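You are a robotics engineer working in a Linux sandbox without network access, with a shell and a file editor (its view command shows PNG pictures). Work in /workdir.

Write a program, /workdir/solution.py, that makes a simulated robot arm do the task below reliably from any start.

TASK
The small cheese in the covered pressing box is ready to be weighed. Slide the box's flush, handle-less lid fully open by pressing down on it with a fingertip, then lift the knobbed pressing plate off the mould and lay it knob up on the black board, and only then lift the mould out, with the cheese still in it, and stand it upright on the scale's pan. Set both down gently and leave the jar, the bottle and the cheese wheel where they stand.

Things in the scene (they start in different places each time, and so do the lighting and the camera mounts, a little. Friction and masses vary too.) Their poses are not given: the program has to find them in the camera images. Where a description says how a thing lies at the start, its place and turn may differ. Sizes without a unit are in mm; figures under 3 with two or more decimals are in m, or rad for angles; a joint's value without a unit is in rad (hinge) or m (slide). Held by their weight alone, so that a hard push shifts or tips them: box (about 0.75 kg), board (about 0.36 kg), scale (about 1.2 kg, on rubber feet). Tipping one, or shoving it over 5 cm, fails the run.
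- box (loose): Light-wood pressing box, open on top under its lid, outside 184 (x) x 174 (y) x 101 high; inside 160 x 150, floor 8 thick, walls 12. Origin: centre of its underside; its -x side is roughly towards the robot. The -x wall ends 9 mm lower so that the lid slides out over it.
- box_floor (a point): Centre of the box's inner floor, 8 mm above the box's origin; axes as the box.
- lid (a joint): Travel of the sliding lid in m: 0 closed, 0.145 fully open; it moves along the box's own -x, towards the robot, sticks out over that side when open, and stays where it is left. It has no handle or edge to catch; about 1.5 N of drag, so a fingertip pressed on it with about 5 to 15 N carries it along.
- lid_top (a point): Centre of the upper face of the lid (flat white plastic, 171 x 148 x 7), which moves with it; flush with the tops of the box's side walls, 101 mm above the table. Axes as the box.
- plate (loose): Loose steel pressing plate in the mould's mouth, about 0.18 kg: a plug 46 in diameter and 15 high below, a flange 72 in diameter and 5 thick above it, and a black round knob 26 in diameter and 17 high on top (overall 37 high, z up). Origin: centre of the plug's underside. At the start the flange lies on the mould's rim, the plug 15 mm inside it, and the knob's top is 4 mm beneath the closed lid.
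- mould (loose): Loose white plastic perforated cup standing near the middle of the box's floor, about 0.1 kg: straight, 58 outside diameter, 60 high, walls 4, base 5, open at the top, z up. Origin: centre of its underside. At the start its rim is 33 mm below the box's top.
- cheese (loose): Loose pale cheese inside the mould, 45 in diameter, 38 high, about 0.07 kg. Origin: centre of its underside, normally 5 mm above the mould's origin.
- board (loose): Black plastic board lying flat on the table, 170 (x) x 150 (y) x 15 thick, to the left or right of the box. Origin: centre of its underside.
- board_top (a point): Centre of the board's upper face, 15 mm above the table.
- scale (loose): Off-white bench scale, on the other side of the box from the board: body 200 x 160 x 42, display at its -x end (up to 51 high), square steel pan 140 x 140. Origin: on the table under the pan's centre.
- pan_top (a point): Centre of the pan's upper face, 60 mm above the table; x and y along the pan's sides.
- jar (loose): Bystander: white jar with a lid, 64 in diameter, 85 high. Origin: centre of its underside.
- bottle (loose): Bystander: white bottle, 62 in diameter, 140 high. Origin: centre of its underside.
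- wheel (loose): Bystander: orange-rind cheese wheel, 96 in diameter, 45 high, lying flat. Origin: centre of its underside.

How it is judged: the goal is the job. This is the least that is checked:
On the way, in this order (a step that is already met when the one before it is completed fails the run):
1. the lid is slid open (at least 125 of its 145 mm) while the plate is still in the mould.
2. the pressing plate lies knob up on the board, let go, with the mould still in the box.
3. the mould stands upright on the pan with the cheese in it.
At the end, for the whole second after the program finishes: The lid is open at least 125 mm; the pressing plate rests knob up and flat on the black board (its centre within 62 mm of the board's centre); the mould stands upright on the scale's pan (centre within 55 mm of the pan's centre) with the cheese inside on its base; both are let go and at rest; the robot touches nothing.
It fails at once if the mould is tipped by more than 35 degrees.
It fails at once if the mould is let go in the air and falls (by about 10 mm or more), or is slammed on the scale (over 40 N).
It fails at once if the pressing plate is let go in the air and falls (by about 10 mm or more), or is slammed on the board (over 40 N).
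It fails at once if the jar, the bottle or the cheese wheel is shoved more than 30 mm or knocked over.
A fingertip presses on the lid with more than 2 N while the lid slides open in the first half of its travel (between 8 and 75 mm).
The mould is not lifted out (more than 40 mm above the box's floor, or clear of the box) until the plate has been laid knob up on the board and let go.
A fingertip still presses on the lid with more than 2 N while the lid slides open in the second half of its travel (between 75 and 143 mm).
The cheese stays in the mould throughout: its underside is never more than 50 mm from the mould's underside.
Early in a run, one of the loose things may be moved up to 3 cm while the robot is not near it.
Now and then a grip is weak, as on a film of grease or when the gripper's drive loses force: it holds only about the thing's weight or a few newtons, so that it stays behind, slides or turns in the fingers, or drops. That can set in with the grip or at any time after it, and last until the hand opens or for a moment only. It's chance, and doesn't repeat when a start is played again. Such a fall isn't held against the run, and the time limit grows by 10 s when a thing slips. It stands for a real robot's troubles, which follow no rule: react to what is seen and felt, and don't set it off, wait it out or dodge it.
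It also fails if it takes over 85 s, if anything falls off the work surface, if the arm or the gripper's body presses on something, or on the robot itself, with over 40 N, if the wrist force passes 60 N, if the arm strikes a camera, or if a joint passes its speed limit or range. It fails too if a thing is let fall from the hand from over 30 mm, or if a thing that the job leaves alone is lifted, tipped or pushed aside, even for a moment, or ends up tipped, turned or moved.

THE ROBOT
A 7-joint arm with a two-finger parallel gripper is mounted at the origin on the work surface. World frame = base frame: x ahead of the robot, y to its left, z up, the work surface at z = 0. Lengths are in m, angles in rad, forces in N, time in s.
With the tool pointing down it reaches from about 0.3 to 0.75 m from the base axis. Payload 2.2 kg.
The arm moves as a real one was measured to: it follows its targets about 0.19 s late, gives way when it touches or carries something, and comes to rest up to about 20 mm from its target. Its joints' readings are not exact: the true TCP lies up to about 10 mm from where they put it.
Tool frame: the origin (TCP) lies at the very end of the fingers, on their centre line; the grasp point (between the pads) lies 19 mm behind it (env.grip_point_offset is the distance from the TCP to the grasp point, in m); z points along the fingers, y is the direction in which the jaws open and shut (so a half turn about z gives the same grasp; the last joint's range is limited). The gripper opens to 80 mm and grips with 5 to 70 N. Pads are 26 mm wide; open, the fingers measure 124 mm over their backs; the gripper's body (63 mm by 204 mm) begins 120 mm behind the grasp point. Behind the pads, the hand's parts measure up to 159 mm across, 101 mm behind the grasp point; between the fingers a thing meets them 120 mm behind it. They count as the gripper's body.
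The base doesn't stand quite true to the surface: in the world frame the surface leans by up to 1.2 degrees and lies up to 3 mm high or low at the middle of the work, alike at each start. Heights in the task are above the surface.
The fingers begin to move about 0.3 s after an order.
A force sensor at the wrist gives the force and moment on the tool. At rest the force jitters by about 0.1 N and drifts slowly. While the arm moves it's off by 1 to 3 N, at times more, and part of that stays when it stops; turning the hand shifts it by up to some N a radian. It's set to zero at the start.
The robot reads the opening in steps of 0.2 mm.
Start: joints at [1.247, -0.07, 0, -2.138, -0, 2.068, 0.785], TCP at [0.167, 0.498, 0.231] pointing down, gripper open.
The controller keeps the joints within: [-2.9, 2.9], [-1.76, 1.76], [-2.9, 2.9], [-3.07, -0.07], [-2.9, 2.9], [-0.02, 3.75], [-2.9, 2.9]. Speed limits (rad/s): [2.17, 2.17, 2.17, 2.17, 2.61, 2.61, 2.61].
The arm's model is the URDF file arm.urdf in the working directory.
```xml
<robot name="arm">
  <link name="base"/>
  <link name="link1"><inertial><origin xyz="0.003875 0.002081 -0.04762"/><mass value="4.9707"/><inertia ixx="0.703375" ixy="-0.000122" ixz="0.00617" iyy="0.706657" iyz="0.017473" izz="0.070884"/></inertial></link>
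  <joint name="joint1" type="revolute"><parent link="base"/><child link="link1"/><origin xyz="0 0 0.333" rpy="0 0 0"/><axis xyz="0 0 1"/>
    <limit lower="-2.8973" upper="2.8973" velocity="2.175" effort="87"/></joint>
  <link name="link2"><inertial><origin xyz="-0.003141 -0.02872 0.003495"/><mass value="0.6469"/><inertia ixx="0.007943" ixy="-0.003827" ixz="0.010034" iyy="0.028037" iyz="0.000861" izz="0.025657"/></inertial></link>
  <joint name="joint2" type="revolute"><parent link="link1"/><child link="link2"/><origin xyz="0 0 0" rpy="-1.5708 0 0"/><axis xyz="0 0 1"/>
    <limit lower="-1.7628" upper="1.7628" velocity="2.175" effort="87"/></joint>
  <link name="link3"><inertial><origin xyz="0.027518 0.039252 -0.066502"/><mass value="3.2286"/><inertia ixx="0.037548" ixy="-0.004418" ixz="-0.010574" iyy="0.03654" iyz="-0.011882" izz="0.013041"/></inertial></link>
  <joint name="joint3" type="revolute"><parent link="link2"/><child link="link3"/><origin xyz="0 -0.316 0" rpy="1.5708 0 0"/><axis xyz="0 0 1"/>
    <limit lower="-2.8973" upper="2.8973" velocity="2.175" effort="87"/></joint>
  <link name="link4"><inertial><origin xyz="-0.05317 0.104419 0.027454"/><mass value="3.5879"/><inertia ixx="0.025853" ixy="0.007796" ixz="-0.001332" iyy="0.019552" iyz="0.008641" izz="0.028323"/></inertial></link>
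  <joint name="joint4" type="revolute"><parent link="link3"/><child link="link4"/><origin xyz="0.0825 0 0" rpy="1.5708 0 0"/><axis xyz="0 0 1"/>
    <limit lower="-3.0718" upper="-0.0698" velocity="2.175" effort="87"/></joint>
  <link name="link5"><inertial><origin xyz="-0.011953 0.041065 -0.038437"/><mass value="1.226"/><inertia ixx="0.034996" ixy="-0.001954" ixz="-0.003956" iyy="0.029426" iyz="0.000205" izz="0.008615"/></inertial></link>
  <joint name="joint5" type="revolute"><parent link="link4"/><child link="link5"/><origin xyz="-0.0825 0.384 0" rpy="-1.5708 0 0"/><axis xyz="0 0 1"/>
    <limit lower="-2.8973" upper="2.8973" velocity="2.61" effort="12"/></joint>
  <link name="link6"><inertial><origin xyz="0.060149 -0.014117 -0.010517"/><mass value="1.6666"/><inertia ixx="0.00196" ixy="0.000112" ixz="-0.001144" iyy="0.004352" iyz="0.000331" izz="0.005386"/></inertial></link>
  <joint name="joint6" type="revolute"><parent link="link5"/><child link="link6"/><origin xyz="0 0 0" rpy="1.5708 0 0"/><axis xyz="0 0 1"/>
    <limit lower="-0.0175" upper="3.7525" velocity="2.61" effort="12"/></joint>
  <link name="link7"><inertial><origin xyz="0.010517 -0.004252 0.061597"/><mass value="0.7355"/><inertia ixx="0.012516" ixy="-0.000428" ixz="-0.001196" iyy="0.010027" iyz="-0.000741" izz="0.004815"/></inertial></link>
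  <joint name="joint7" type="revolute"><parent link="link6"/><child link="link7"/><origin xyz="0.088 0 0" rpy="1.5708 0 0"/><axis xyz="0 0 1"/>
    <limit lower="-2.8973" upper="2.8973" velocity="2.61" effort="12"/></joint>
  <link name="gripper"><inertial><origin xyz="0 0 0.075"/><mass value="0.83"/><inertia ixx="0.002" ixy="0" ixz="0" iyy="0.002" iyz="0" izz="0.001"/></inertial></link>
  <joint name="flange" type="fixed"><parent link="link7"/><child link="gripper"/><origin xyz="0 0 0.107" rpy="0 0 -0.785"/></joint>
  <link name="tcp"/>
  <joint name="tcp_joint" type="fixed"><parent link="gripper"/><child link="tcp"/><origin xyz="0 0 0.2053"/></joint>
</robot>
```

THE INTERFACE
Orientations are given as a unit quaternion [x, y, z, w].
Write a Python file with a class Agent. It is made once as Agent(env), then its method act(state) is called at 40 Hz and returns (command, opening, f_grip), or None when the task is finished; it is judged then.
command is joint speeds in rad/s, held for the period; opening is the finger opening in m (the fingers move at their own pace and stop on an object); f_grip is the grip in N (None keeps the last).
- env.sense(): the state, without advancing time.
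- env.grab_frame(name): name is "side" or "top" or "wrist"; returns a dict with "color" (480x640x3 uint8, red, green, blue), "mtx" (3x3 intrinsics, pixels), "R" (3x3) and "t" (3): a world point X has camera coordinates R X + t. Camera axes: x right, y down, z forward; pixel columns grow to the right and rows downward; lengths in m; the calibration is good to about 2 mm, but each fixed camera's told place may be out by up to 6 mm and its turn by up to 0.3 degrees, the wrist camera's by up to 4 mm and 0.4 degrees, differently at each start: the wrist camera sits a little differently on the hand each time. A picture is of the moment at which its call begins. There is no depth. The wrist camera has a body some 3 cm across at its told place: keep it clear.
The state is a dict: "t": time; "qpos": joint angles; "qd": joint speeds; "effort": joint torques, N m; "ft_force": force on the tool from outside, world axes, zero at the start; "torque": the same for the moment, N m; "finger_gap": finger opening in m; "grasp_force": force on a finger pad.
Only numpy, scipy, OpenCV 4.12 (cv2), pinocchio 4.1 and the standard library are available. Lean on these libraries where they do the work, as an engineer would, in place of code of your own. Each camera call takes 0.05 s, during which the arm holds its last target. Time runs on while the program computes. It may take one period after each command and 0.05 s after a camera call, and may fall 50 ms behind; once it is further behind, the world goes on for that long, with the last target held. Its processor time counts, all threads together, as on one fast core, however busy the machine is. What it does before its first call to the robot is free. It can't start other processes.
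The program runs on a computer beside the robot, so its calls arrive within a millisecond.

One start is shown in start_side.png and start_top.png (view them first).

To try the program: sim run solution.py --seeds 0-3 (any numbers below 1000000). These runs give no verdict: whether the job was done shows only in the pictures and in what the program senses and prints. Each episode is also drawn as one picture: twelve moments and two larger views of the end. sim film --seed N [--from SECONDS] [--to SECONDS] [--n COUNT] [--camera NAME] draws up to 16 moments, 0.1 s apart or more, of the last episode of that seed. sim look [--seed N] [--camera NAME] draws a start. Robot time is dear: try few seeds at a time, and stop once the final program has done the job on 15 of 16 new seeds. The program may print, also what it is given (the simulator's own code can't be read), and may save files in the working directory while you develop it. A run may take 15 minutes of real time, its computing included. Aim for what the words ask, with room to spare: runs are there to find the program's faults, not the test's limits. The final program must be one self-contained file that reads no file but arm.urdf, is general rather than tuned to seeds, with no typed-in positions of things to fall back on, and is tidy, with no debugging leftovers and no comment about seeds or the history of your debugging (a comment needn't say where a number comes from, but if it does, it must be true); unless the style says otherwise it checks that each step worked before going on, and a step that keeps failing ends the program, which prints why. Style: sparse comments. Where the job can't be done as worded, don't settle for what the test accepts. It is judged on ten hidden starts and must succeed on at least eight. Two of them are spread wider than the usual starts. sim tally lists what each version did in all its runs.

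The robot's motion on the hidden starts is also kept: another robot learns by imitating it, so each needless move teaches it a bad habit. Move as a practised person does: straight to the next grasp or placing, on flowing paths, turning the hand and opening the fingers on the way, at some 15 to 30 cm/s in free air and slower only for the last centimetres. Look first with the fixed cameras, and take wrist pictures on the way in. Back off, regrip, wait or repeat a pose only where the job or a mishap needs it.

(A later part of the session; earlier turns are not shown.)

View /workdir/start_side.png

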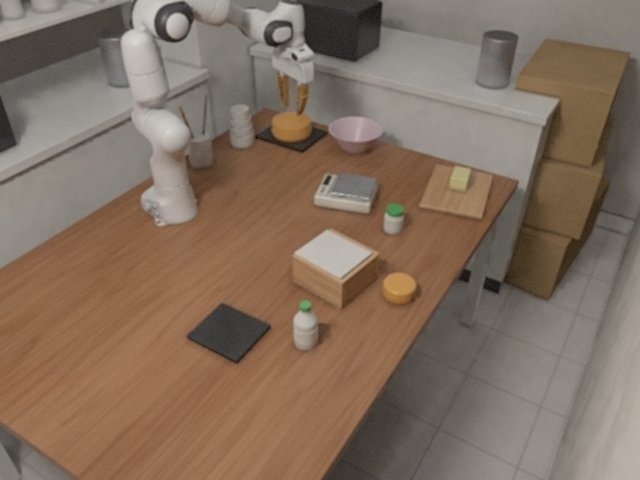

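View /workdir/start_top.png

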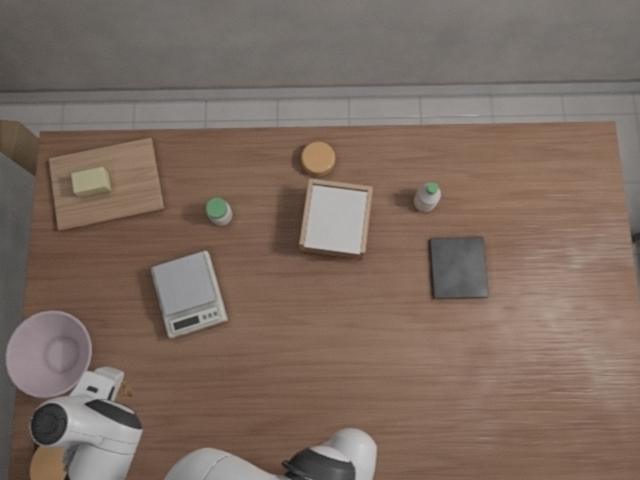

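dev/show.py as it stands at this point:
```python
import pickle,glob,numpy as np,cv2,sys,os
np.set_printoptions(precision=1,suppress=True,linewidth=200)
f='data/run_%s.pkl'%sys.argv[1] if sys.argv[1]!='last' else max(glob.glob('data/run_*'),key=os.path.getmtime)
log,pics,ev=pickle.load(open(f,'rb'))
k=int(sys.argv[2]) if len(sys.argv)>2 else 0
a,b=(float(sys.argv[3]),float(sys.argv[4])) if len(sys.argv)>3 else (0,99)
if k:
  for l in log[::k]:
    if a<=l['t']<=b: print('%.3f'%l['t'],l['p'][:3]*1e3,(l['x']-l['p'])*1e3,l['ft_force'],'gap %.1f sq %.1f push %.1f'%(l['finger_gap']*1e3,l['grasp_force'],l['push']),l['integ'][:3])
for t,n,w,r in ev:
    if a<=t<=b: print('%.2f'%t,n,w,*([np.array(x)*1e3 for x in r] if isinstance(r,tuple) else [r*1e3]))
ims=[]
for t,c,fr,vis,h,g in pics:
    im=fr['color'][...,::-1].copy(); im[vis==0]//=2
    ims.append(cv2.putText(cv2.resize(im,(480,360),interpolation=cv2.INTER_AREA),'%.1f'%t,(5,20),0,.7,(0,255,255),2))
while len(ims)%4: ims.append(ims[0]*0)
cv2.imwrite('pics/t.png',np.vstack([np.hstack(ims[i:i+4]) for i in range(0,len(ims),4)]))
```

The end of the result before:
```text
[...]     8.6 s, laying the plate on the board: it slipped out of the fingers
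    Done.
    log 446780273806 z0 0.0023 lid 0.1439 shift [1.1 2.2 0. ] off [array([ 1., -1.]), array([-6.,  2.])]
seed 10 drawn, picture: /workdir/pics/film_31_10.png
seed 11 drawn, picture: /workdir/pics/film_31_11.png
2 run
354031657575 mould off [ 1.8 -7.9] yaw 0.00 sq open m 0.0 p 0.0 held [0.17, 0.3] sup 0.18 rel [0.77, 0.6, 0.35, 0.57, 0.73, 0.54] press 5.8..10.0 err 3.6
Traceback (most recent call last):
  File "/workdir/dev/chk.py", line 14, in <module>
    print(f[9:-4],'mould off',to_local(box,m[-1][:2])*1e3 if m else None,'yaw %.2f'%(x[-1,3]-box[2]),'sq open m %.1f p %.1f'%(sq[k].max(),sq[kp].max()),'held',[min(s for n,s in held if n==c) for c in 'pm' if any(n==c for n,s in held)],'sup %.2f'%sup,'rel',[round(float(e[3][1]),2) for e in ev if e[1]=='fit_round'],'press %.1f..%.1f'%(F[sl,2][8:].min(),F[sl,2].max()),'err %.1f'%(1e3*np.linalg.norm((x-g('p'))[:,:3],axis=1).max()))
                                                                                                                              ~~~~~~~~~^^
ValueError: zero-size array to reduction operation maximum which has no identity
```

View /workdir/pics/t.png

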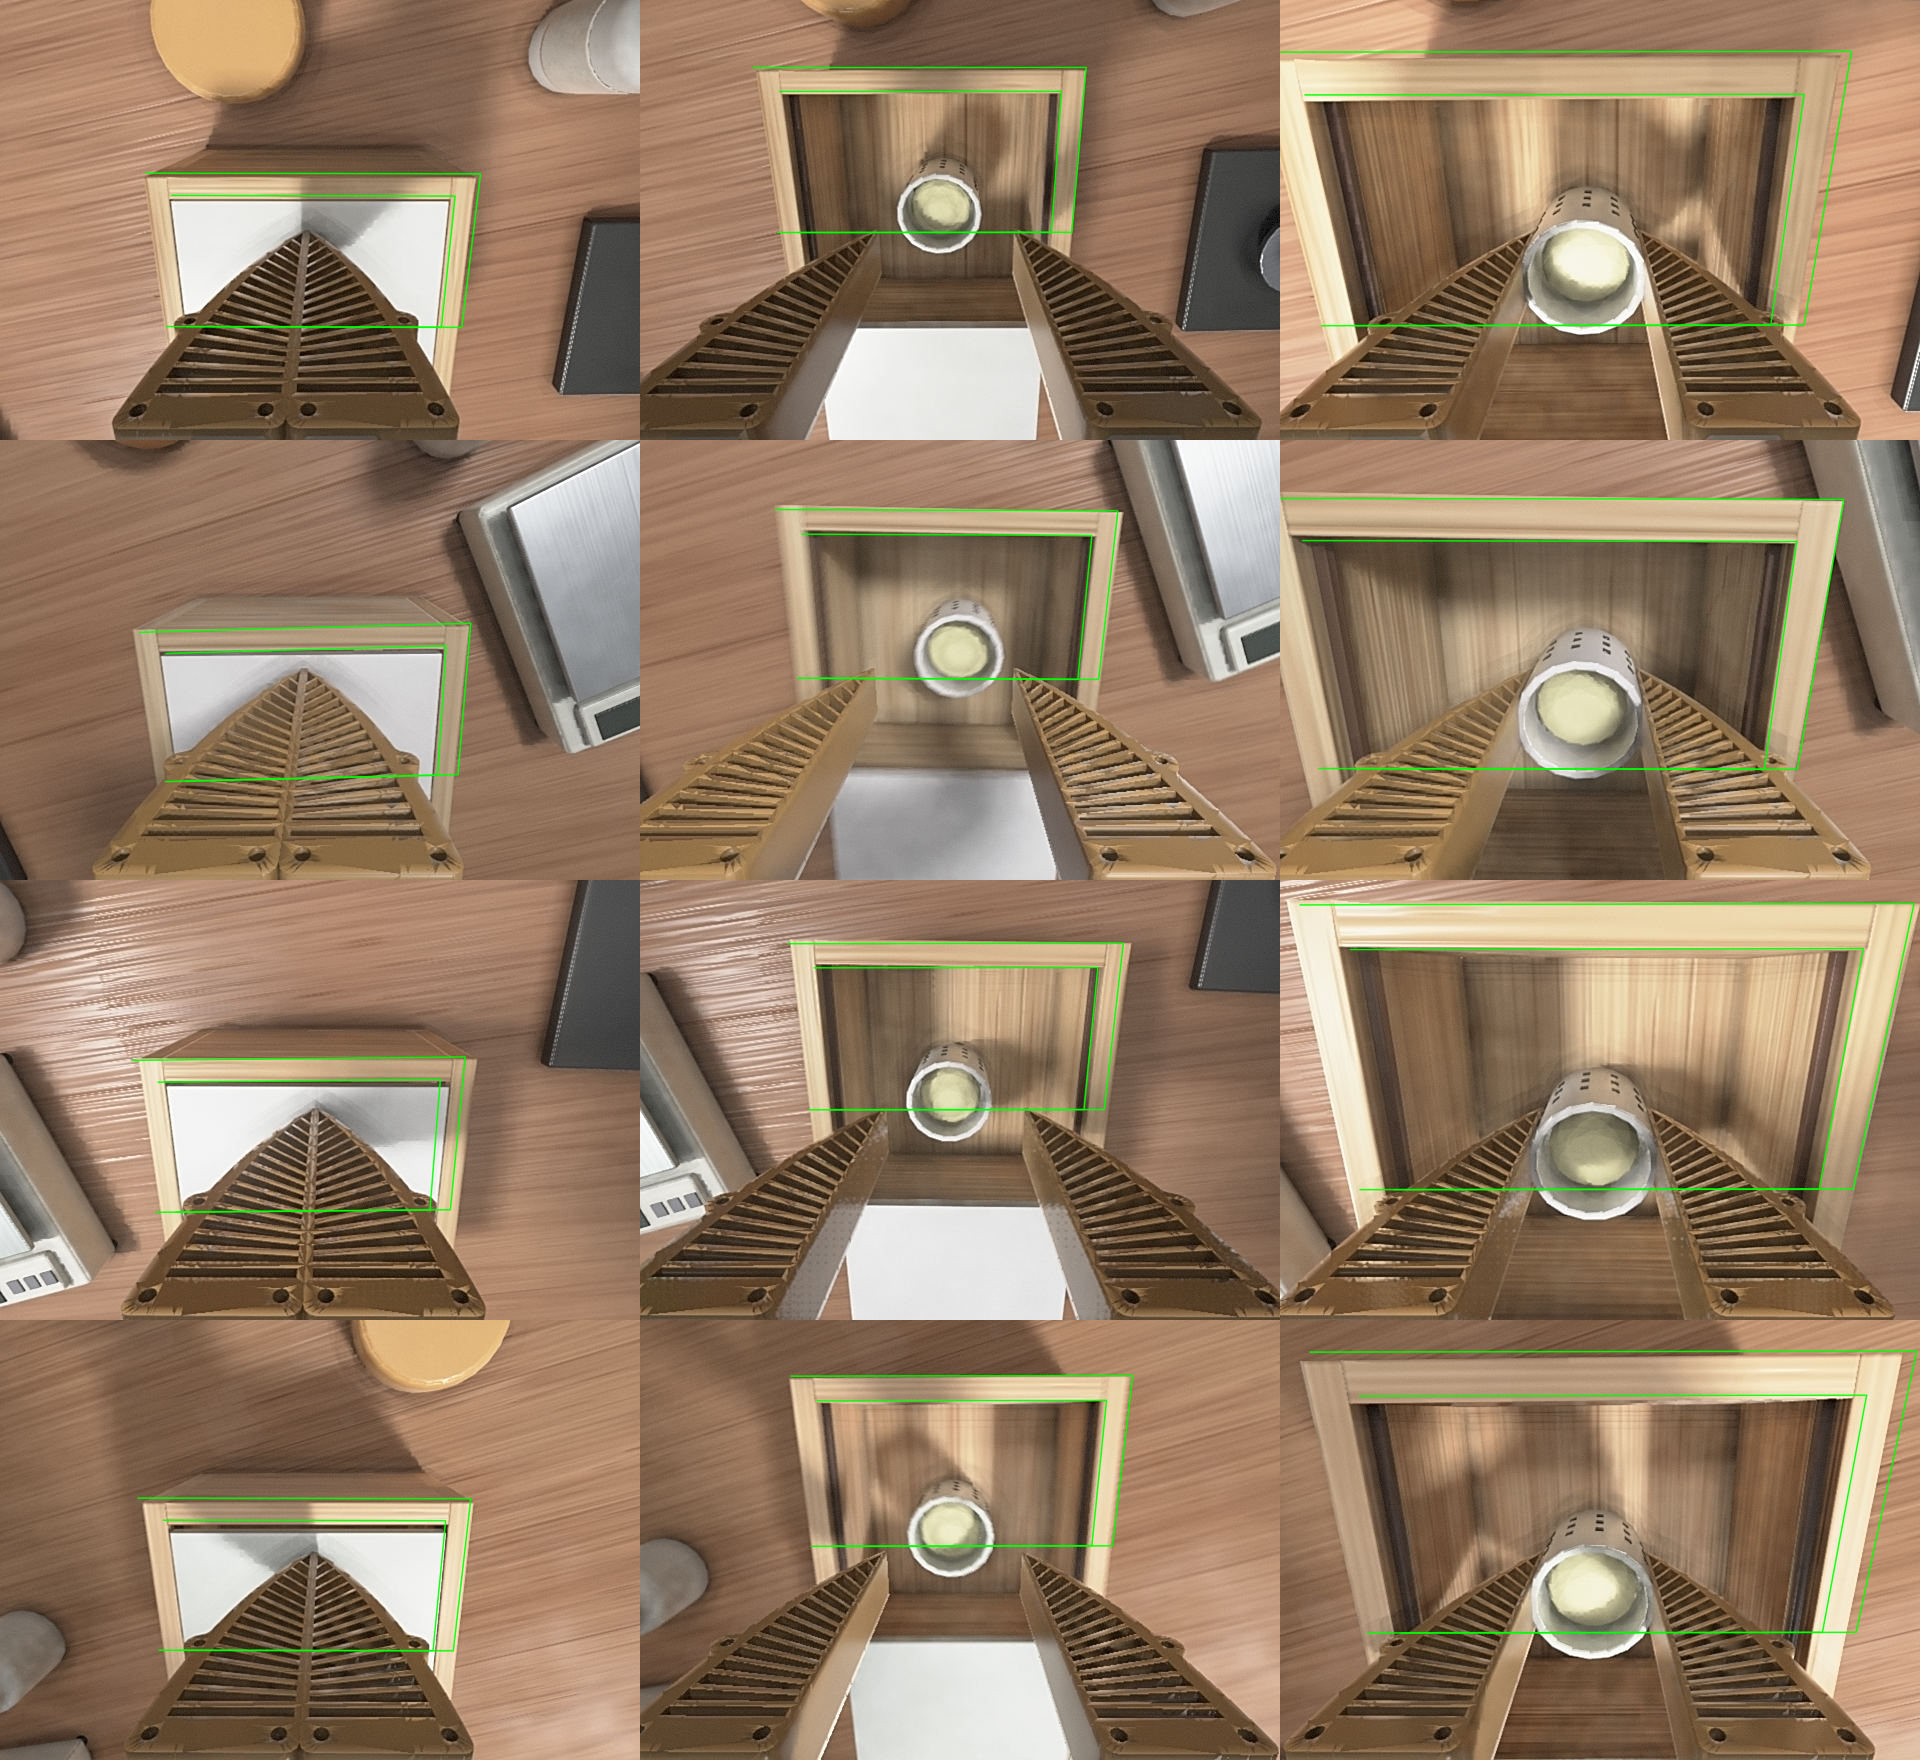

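```bash
cd /workdir; python3 dev/show.py 391133577653 0 8 20 | grep -v fit_round; python3 dev/show.py 446780273806 4 8.4 15.5 | grep -v fit_round
```

View /workdir/pics/film_31_10.png

View /workdir/pics/t.png

```text
8.18 in_hand plate [ 2.9  0.9 21.3] 212.52634
8.50 in_hand plate [ 2.9  0.9 30.3] 298.6319
8.50 fit_slab board [ 497.7 -326.7 -165. ] [496.1 465. ]
10.30 search_round plate [ 519.9 -215.3   13. ] 359.7389
11.50 search_round plate [ 509.3 -222.9   20.5] 339.3918
8.450 [ 527.7 -163.1  150. ] [ 0.8 -0.5  2.7 -0.2] [-2.6  2.4 -0.3] gap 27.1 sq 0.0 push 1.8 [-1.1  0.1  1.2]
8.550 [ 513.2 -187.1  150. ] [ 0.1 -0.4  2.9 -0.3] [-0.9  1.1  0.2] gap 17.6 sq 0.0 push 1.8 [-1.1  0.2  0.8]
8.650 [ 498.8 -211.1  150. ] [-0.9 -0.1  2.1 -0.5] [-1.6  2.1  1.4] gap 11.1 sq 0.0 push 0.0 [-1.1  0.2  0.5]
8.750 [ 485.1 -233.7  150. ] [-1.7  0.8  0.   0.7] [-3.4  0.8  0. ] gap 10.1 sq 0.0 push 0.0 [-0.9  0.1  0.3]
8.850 [ 477.9 -245.6  150. ] [-2.9  1.  -2.   3.1] [-3.1  0.1  0.5] gap 9.9 sq 0.0 push 0.0 [-0.5 -0.   0.5]
8.950 [ 477.1 -247.   150. ] [-3.1  0.5 -1.9  3. ] [-1.8  2.6  0.2] gap 14.0 sq 0.0 push 0.0 [-0.1 -0.1  0.8]
9.050 [ 477.1 -247.   150. ] [-2.6  0.3 -1.5  3.1] [-2.1  2.5  0.2] gap 23.3 sq 0.0 push 0.0 [ 0.3 -0.2  1.1]
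9.150 [ 477.1 -247.   150. ] [-1.8 -0.1 -0.7  3.2] [-1.6  2.   0.1] gap 33.3 sq 0.0 push 0.0 [ 0.6 -0.2  1.2]
9.250 [ 477.1 -247.   150. ] [-1.1 -0.4 -0.   3.2] [-1.9  1.9  0.1] gap 42.9 sq 0.0 push 0.0 [ 0.8 -0.1  1.2]
9.350 [ 477.1 -247.   150.1] [-0.8 -0.6  0.3  3.2] [-1.7  2.5 -0.1] gap 45.6 sq 0.0 push 0.0 [ 0.9 -0.1  1.2]
9.450 [ 477.1 -247.   150.4] [-0.4 -0.7  0.2  3.2] [-1.8  2.6  0.1] gap 46.0 sq 0.0 push 0.0 [1.  0.  1.2]
9.550 [ 477.1 -247.   151.1] [ 0.2 -1.   0.2  3.3] [-1.8  2.5 -0.2] gap 46.0 sq 0.0 push 0.0 [1.  0.2 1.2]
9.650 [ 477.1 -247.   151.9] [ 0.9 -1.1 -0.1  3.6] [-1.4  2.5  0.1] gap 46.0 sq 0.0 push 0.0 [0.9 0.3 1.1]
9.750 [ 477.1 -247.   152.2] [ 1.  -1.  -0.4  3.9] [-2.   2.7  0.2] gap 46.0 sq 0.0 push 0.0 [0.8 0.5 1.2]
9.850 [ 477.1 -247.   152.3] [ 1.1 -0.9 -0.4  4.1] [-2.   2.5  0.3] gap 46.0 sq 0.0 push 0.0 [0.6 0.6 1.2]
10.000 [ 477.1 -247.   152.3] [ 1.  -0.9 -0.4  4.1] [-1.9  2.6  0.1] gap 46.0 sq 0.0 push 0.0 [0.5 0.7 1.3]
10.100 [ 477.2 -246.8  152.3] [ 1.1 -0.7 -0.4  4.4] [-1.8  2.1  0.2] gap 46.0 sq 0.0 push 0.0 [0.3 0.8 1.4]
10.200 [ 479.8 -243.   150.9] [ 1.4  0.5 -0.3  2.7] [-2.6  0.8  0.2] gap 46.0 sq 0.0 push 0.0 [0.1 0.8 1.4]
10.300 [ 487.6 -231.5  143.9] [ 1.7  1.4 -0.1  2.9] [-2.  -0.   1.1] gap 46.0 sq 0.0 push 0.0 [-0.1  0.7  1.4]
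10.400 [ 500.8 -212.1  129.8] [1.2 1.6 0.1 2.7] [-1.7  1.1  1.6] gap 46.0 sq 0.0 push 0.0 [-0.3  0.4  1.4]
10.500 [ 516.4 -189.1  110.6] [0.3 1.5 0.3 1.3] [-0.3  3.2 -0.8] gap 46.0 sq 0.0 push 0.0 [-0.4  0.2  1.4]
10.600 [ 530.6 -168.2   90.6] [-0.1  1.1  0.5 -0.5] [-1.   2.9  0.2] gap 46.0 sq 0.0 push 0.0 [-0.4  0.1  1.3]
10.700 [ 542.7 -150.5   60.6] [ 0.5  1.1  0.5 -2.4] [-1.6  4.4  0.7] gap 46.0 sq 0.0 push 0.0 [-0.4 -0.1  1.3]
10.850 [ 544.4 -148.    41.1] [ 0.7  1.  -0.  -2.6] [-2.2  2.6 -1.4] gap 46.0 sq 0.0 push 0.0 [-0.5 -0.3  1.3]
10.950 [ 544.7 -147.8   25.6] [ 0.9  0.6 -0.1 -2.5] [-1.2  2.2 -1.2] gap 46.0 sq 0.0 push 0.0 [-0.6 -0.4  1.3]
11.050 [ 546.2 -147.1   17.3] [ 0.7 -0.3  0.8 -2.3] [-5.6  2.8 10.6] gap 46.0 sq 6.5 push 0.0 [-0.7 -0.4  1.3]
11.200 [ 548.3 -146.    15.1] [ 2.6 -2.2  5.1 -1.9] [-1.9  2.5  0.4] gap 46.0 sq 0.0 push 0.0 [-1.1 -0.1  0.5]
11.300 [ 548.4 -146.    15.1] [ 1.9 -2.   4.1 -1.8] [-0.7  2.1  4.2] gap 46.0 sq 2.2 push 0.0 [-1.4  0.2 -0.1]
11.400 [ 548.4 -146.    15.1] [ 1.9 -2.   4.1 -1.7] [-1.   1.7  4.7] gap 43.8 sq 2.2 push 0.0 [-1.7  0.5 -0.7]
11.500 [ 548.4 -146.    15.1] [ 1.8 -2.   4.  -1.8] [-1.8  2.1  5.2] gap 35.2 sq 2.6 push 0.0 [-1.9  0.7 -1.2]
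11.600 [ 548.4 -146.    15.1] [ 1.6 -1.5  3.9 -1.1] [-1.3  3.4  6.1] gap 25.4 sq 4.0 push 0.0 [-2.1  1.  -1.8]
11.750 [ 548.4 -146.    15.1] [ 1.6 -1.1  3.8 -0.5] [-1.5  1.2  7.3] gap 21.2 sq 30.2 push 1.8 [-2.4  1.2 -2.3]
11.850 [ 548.4 -146.    15.1] [ 1.6 -1.1  3.8 -0.5] [-1.5  1.4  6.5] gap 21.2 sq 30.2 push 1.8 [-2.6  1.3 -2.8]
11.950 [ 548.4 -146.    17.1] [-0.7 -0.5  2.2 -0.3] [-1.4  2.6 -0.4] gap 21.2 sq 30.0 push 1.8 [-2.7  1.5 -3.3]
12.050 [ 548.4 -146.    25.3] [-5.5  1.1 -4.2  0.1] [-2.7  2.9 -3. ] gap 21.2 sq 30.0 push 1.8 [-2.1  1.4 -3.1]
12.150 [ 548.4 -146.    40.6] [ -6.1   1.5 -10.    0.4] [-2.2  3.2 -2.1] gap 21.2 sq 30.0 push 1.8 [-1.2  1.2 -1.9]
12.250 [ 547.7 -147.1   70.1] [-0.1  0.6 -9.   0.1] [-1.4  2.5 -3. ] gap 21.2 sq 30.0 push 1.8 [-0.8  1.  -0.5]
12.400 [ 543.1 -154.2   90.1] [ 3.5  0.9 -3.4 -1. ] [ 0.1  3.8 -0.9] gap 21.2 sq 30.0 push 1.8 [-1.1  0.9  0.3]
12.500 [ 533.1 -169.9  110.1] [ 3.2  2.3  0.1 -1.4] [-1.3  2.2 -0.2] gap 21.2 sq 30.0 push 1.8 [-1.6  0.7  0.5]
12.600 [ 519.  -192.   129.6] [ 0.2  2.6  0.6 -2. ] [-1.6  1.6  0.8] gap 21.2 sq 30.0 push 1.8 [-1.8  0.3  0.4]
12.700 [ 504.  -215.6  144.8] [-2.7  1.4 -0.7 -2.9] [-1.6  1.7 -1.4] gap 21.2 sq 30.0 push 1.8 [-1.5  0.   0.4]
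12.800 [ 488.9 -239.2  152.9] [-3.3 -0.3 -1.6 -3.6] [-1.9  2.2 -0.9] gap 21.2 sq 30.0 push 1.8 [-1.1 -0.   0.6]
12.900 [ 473.8 -262.8  154.9] [-2.2 -0.9 -1.3 -3.1] [-2.5  1.2 -1. ] gap 21.2 sq 30.0 push 1.8 [-0.7  0.1  0.8]
13.000 [ 451.2 -298.2  154.9] [-0.5  0.2 -0.6 -1.4] [-2.8  1.1 -0.4] gap 21.2 sq 30.0 push 1.8 [-0.6  0.2  0.9]
13.150 [ 436.2 -321.8  154.9] [-0.2  0.6 -0.3 -1. ] [-2.2  1.9 -1.2] gap 21.2 sq 30.0 push 1.8 [-0.5  0.1  1. ]
13.250 [ 421.1 -345.4  154.9] [ 0.5  0.8  0.  -0.7] [-3.8  3.3  0.6] gap 21.2 sq 30.0 push 1.8 [-0.5  0.   1. ]
13.400 [ 398.5 -380.8  150.5] [ 0.   0.2  0.  -1. ] [-1.4  3.7 -0.1] gap 21.2 sq 30.1 push 1.8 [-0.6 -0.   1. ]
13.500 [ 383.5 -404.4  139.6] [-0.6 -0.2  0.  -1.6] [-2.7  1.   1.2] gap 21.2 sq 30.1 push 1.8 [-0.5 -0.   1. ]
13.600 [ 370.3 -426.   122.1] [-0.4  0.2  0.5 -0.2] [-4.2  1.5 -0.9] gap 21.2 sq 30.0 push 1.8 [-0.5 -0.   0.9]
13.700 [ 360.2 -446.1   92.6] [-0.2 -0.1  0.7  1.9] [-3.8  1.  -1. ] gap 21.2 sq 30.0 push 1.8 [-0.4 -0.   0.8]
13.850 [ 359.  -449.3   76.6] [-0.1 -0.4  0.1  2. ] [-1.7  2.2 -2.1] gap 21.2 sq 30.0 push 1.8 [-0.4  0.   0.8]
13.950 [ 359.  -449.1   66.3] [ 0.1 -0.6 -0.4  2.1] [-1.3  2.3 -3.1] gap 21.2 sq 30.0 push 1.8 [-0.4  0.1  0.8]
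14.050 [ 358.6 -448.1   60.8] [-0.1 -0.8 -0.9  2.4] [-2.6  2.7 -1.2] gap 21.2 sq 30.0 push 1.8 [-0.4  0.2  0.9]
14.150 [ 358.1 -446.9   56.8] [-0.3 -0.6 -1.   2.9] [-2.3  2.4 -2.1] gap 21.2 sq 30.0 push 1.8 [-0.4  0.3  1.1]
14.250 [ 358.  -446.5   52.8] [-0.4 -0.6 -0.5  3. ] [-2.   2.8 -1.5] gap 21.2 sq 30.0 push 1.8 [-0.3  0.4  1.2]
14.350 [ 358.  -446.5   48.8] [-0.2 -0.9  0.2  3. ] [-2.2  2.9 -2. ] gap 21.2 sq 30.0 push 1.8 [-0.3  0.5  1.2]
14.450 [ 358.  -446.5   44.8] [-0.1 -1.   0.5  3. ] [-1.9  2.8 -1.3] gap 21.2 sq 30.0 push 1.8 [-0.3  0.6  1.1]
14.550 [ 358.  -446.5   40.8] [-0.2 -0.9  0.4  3. ] [-1.9  1.6 -1.4] gap 21.2 sq 30.0 push 1.8 [-0.3  0.8  1. ]
14.650 [ 358.  -446.5   36.8] [-0.3 -0.8  0.   2.9] [-1.8  2.8 -1.3] gap 21.2 sq 30.0 push 1.8 [-0.2  0.9  1. ]
14.750 [ 358.  -446.5   32.8] [-0.3 -0.7 -0.3  3.1] [-2.   3.3 -1.9] gap 21.2 sq 30.0 push 1.8 [-0.2  1.   1. ]
14.850 [ 358.  -446.5   29. ] [ 0.3 -1.1  1.   3.5] [-2.5  3.5  3.8] gap 21.2 sq 30.6 push 0.0 [-0.2  1.1  1. ]
14.950 [ 358.  -446.5   30.7] [ 0.6 -1.4 -0.5  3.5] [-2.3  2.9  3. ] gap 21.2 sq 30.5 push 0.0 [-0.3  1.3  0.9]
15.050 [ 358.  -446.5   30.7] [ 0.6 -1.4 -0.5  3.6] [-2.4  2.8  2.9] gap 21.2 sq 30.5 push 0.0 [-0.4  1.5  1. ]
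15.150 [ 358.  -446.5   30.7] [ 0.6 -1.4 -0.5  3.5] [-2.5  2.9  2.9] gap 21.2 sq 30.5 push 0.0 [-0.4  1.7  1. ]
15.250 [ 358.  -446.5   30.7] [ 0.6 -1.4 -0.5  3.6] [-2.3  2.8  2.9] gap 21.2 sq 30.5 push 0.0 [-0.5  1.9  1.1]
15.350 [ 358.  -446.5   30.7] [ 0.7 -1.5 -0.3  3.6] [-2.3  2.6  4. ] gap 27.4 sq 2.1 push 0.0 [-0.6  2.1  1.2]
15.450 [ 358.  -446.5   30.7] [ 1.2 -1.4  0.1  4.4] [-1.9  2.3  2.3] gap 36.8 sq 1.1 push 0.0 [-0.7  2.3  1.2]
9.93 search_round plate [ 548.4 -146.    -7.7] 703.6632
11.12 fit_slab board [ 357.6 -444.9  320. ] [471.3 353.9]
11.72 in_hand plate [ 0.4 -0.6 26.6] 239.25363
12.30 in_hand plate [ 0.4 -0.6 27.6] 231.74095
13.05 in_hand plate [ 0.4 -0.6 27.6] 225.37442
13.38 in_hand plate [ 0.4 -0.6 26.6] 206.90897
13.38 fit_slab board [ 359.  -449.3  365. ] [467.7 426.9]
13.75 in_hand plate [ 0.4 -0.6 26.6] 192.72858
13.75 fit_slab board [ 358.  -446.5  350. ] [462.5 417.2]
```

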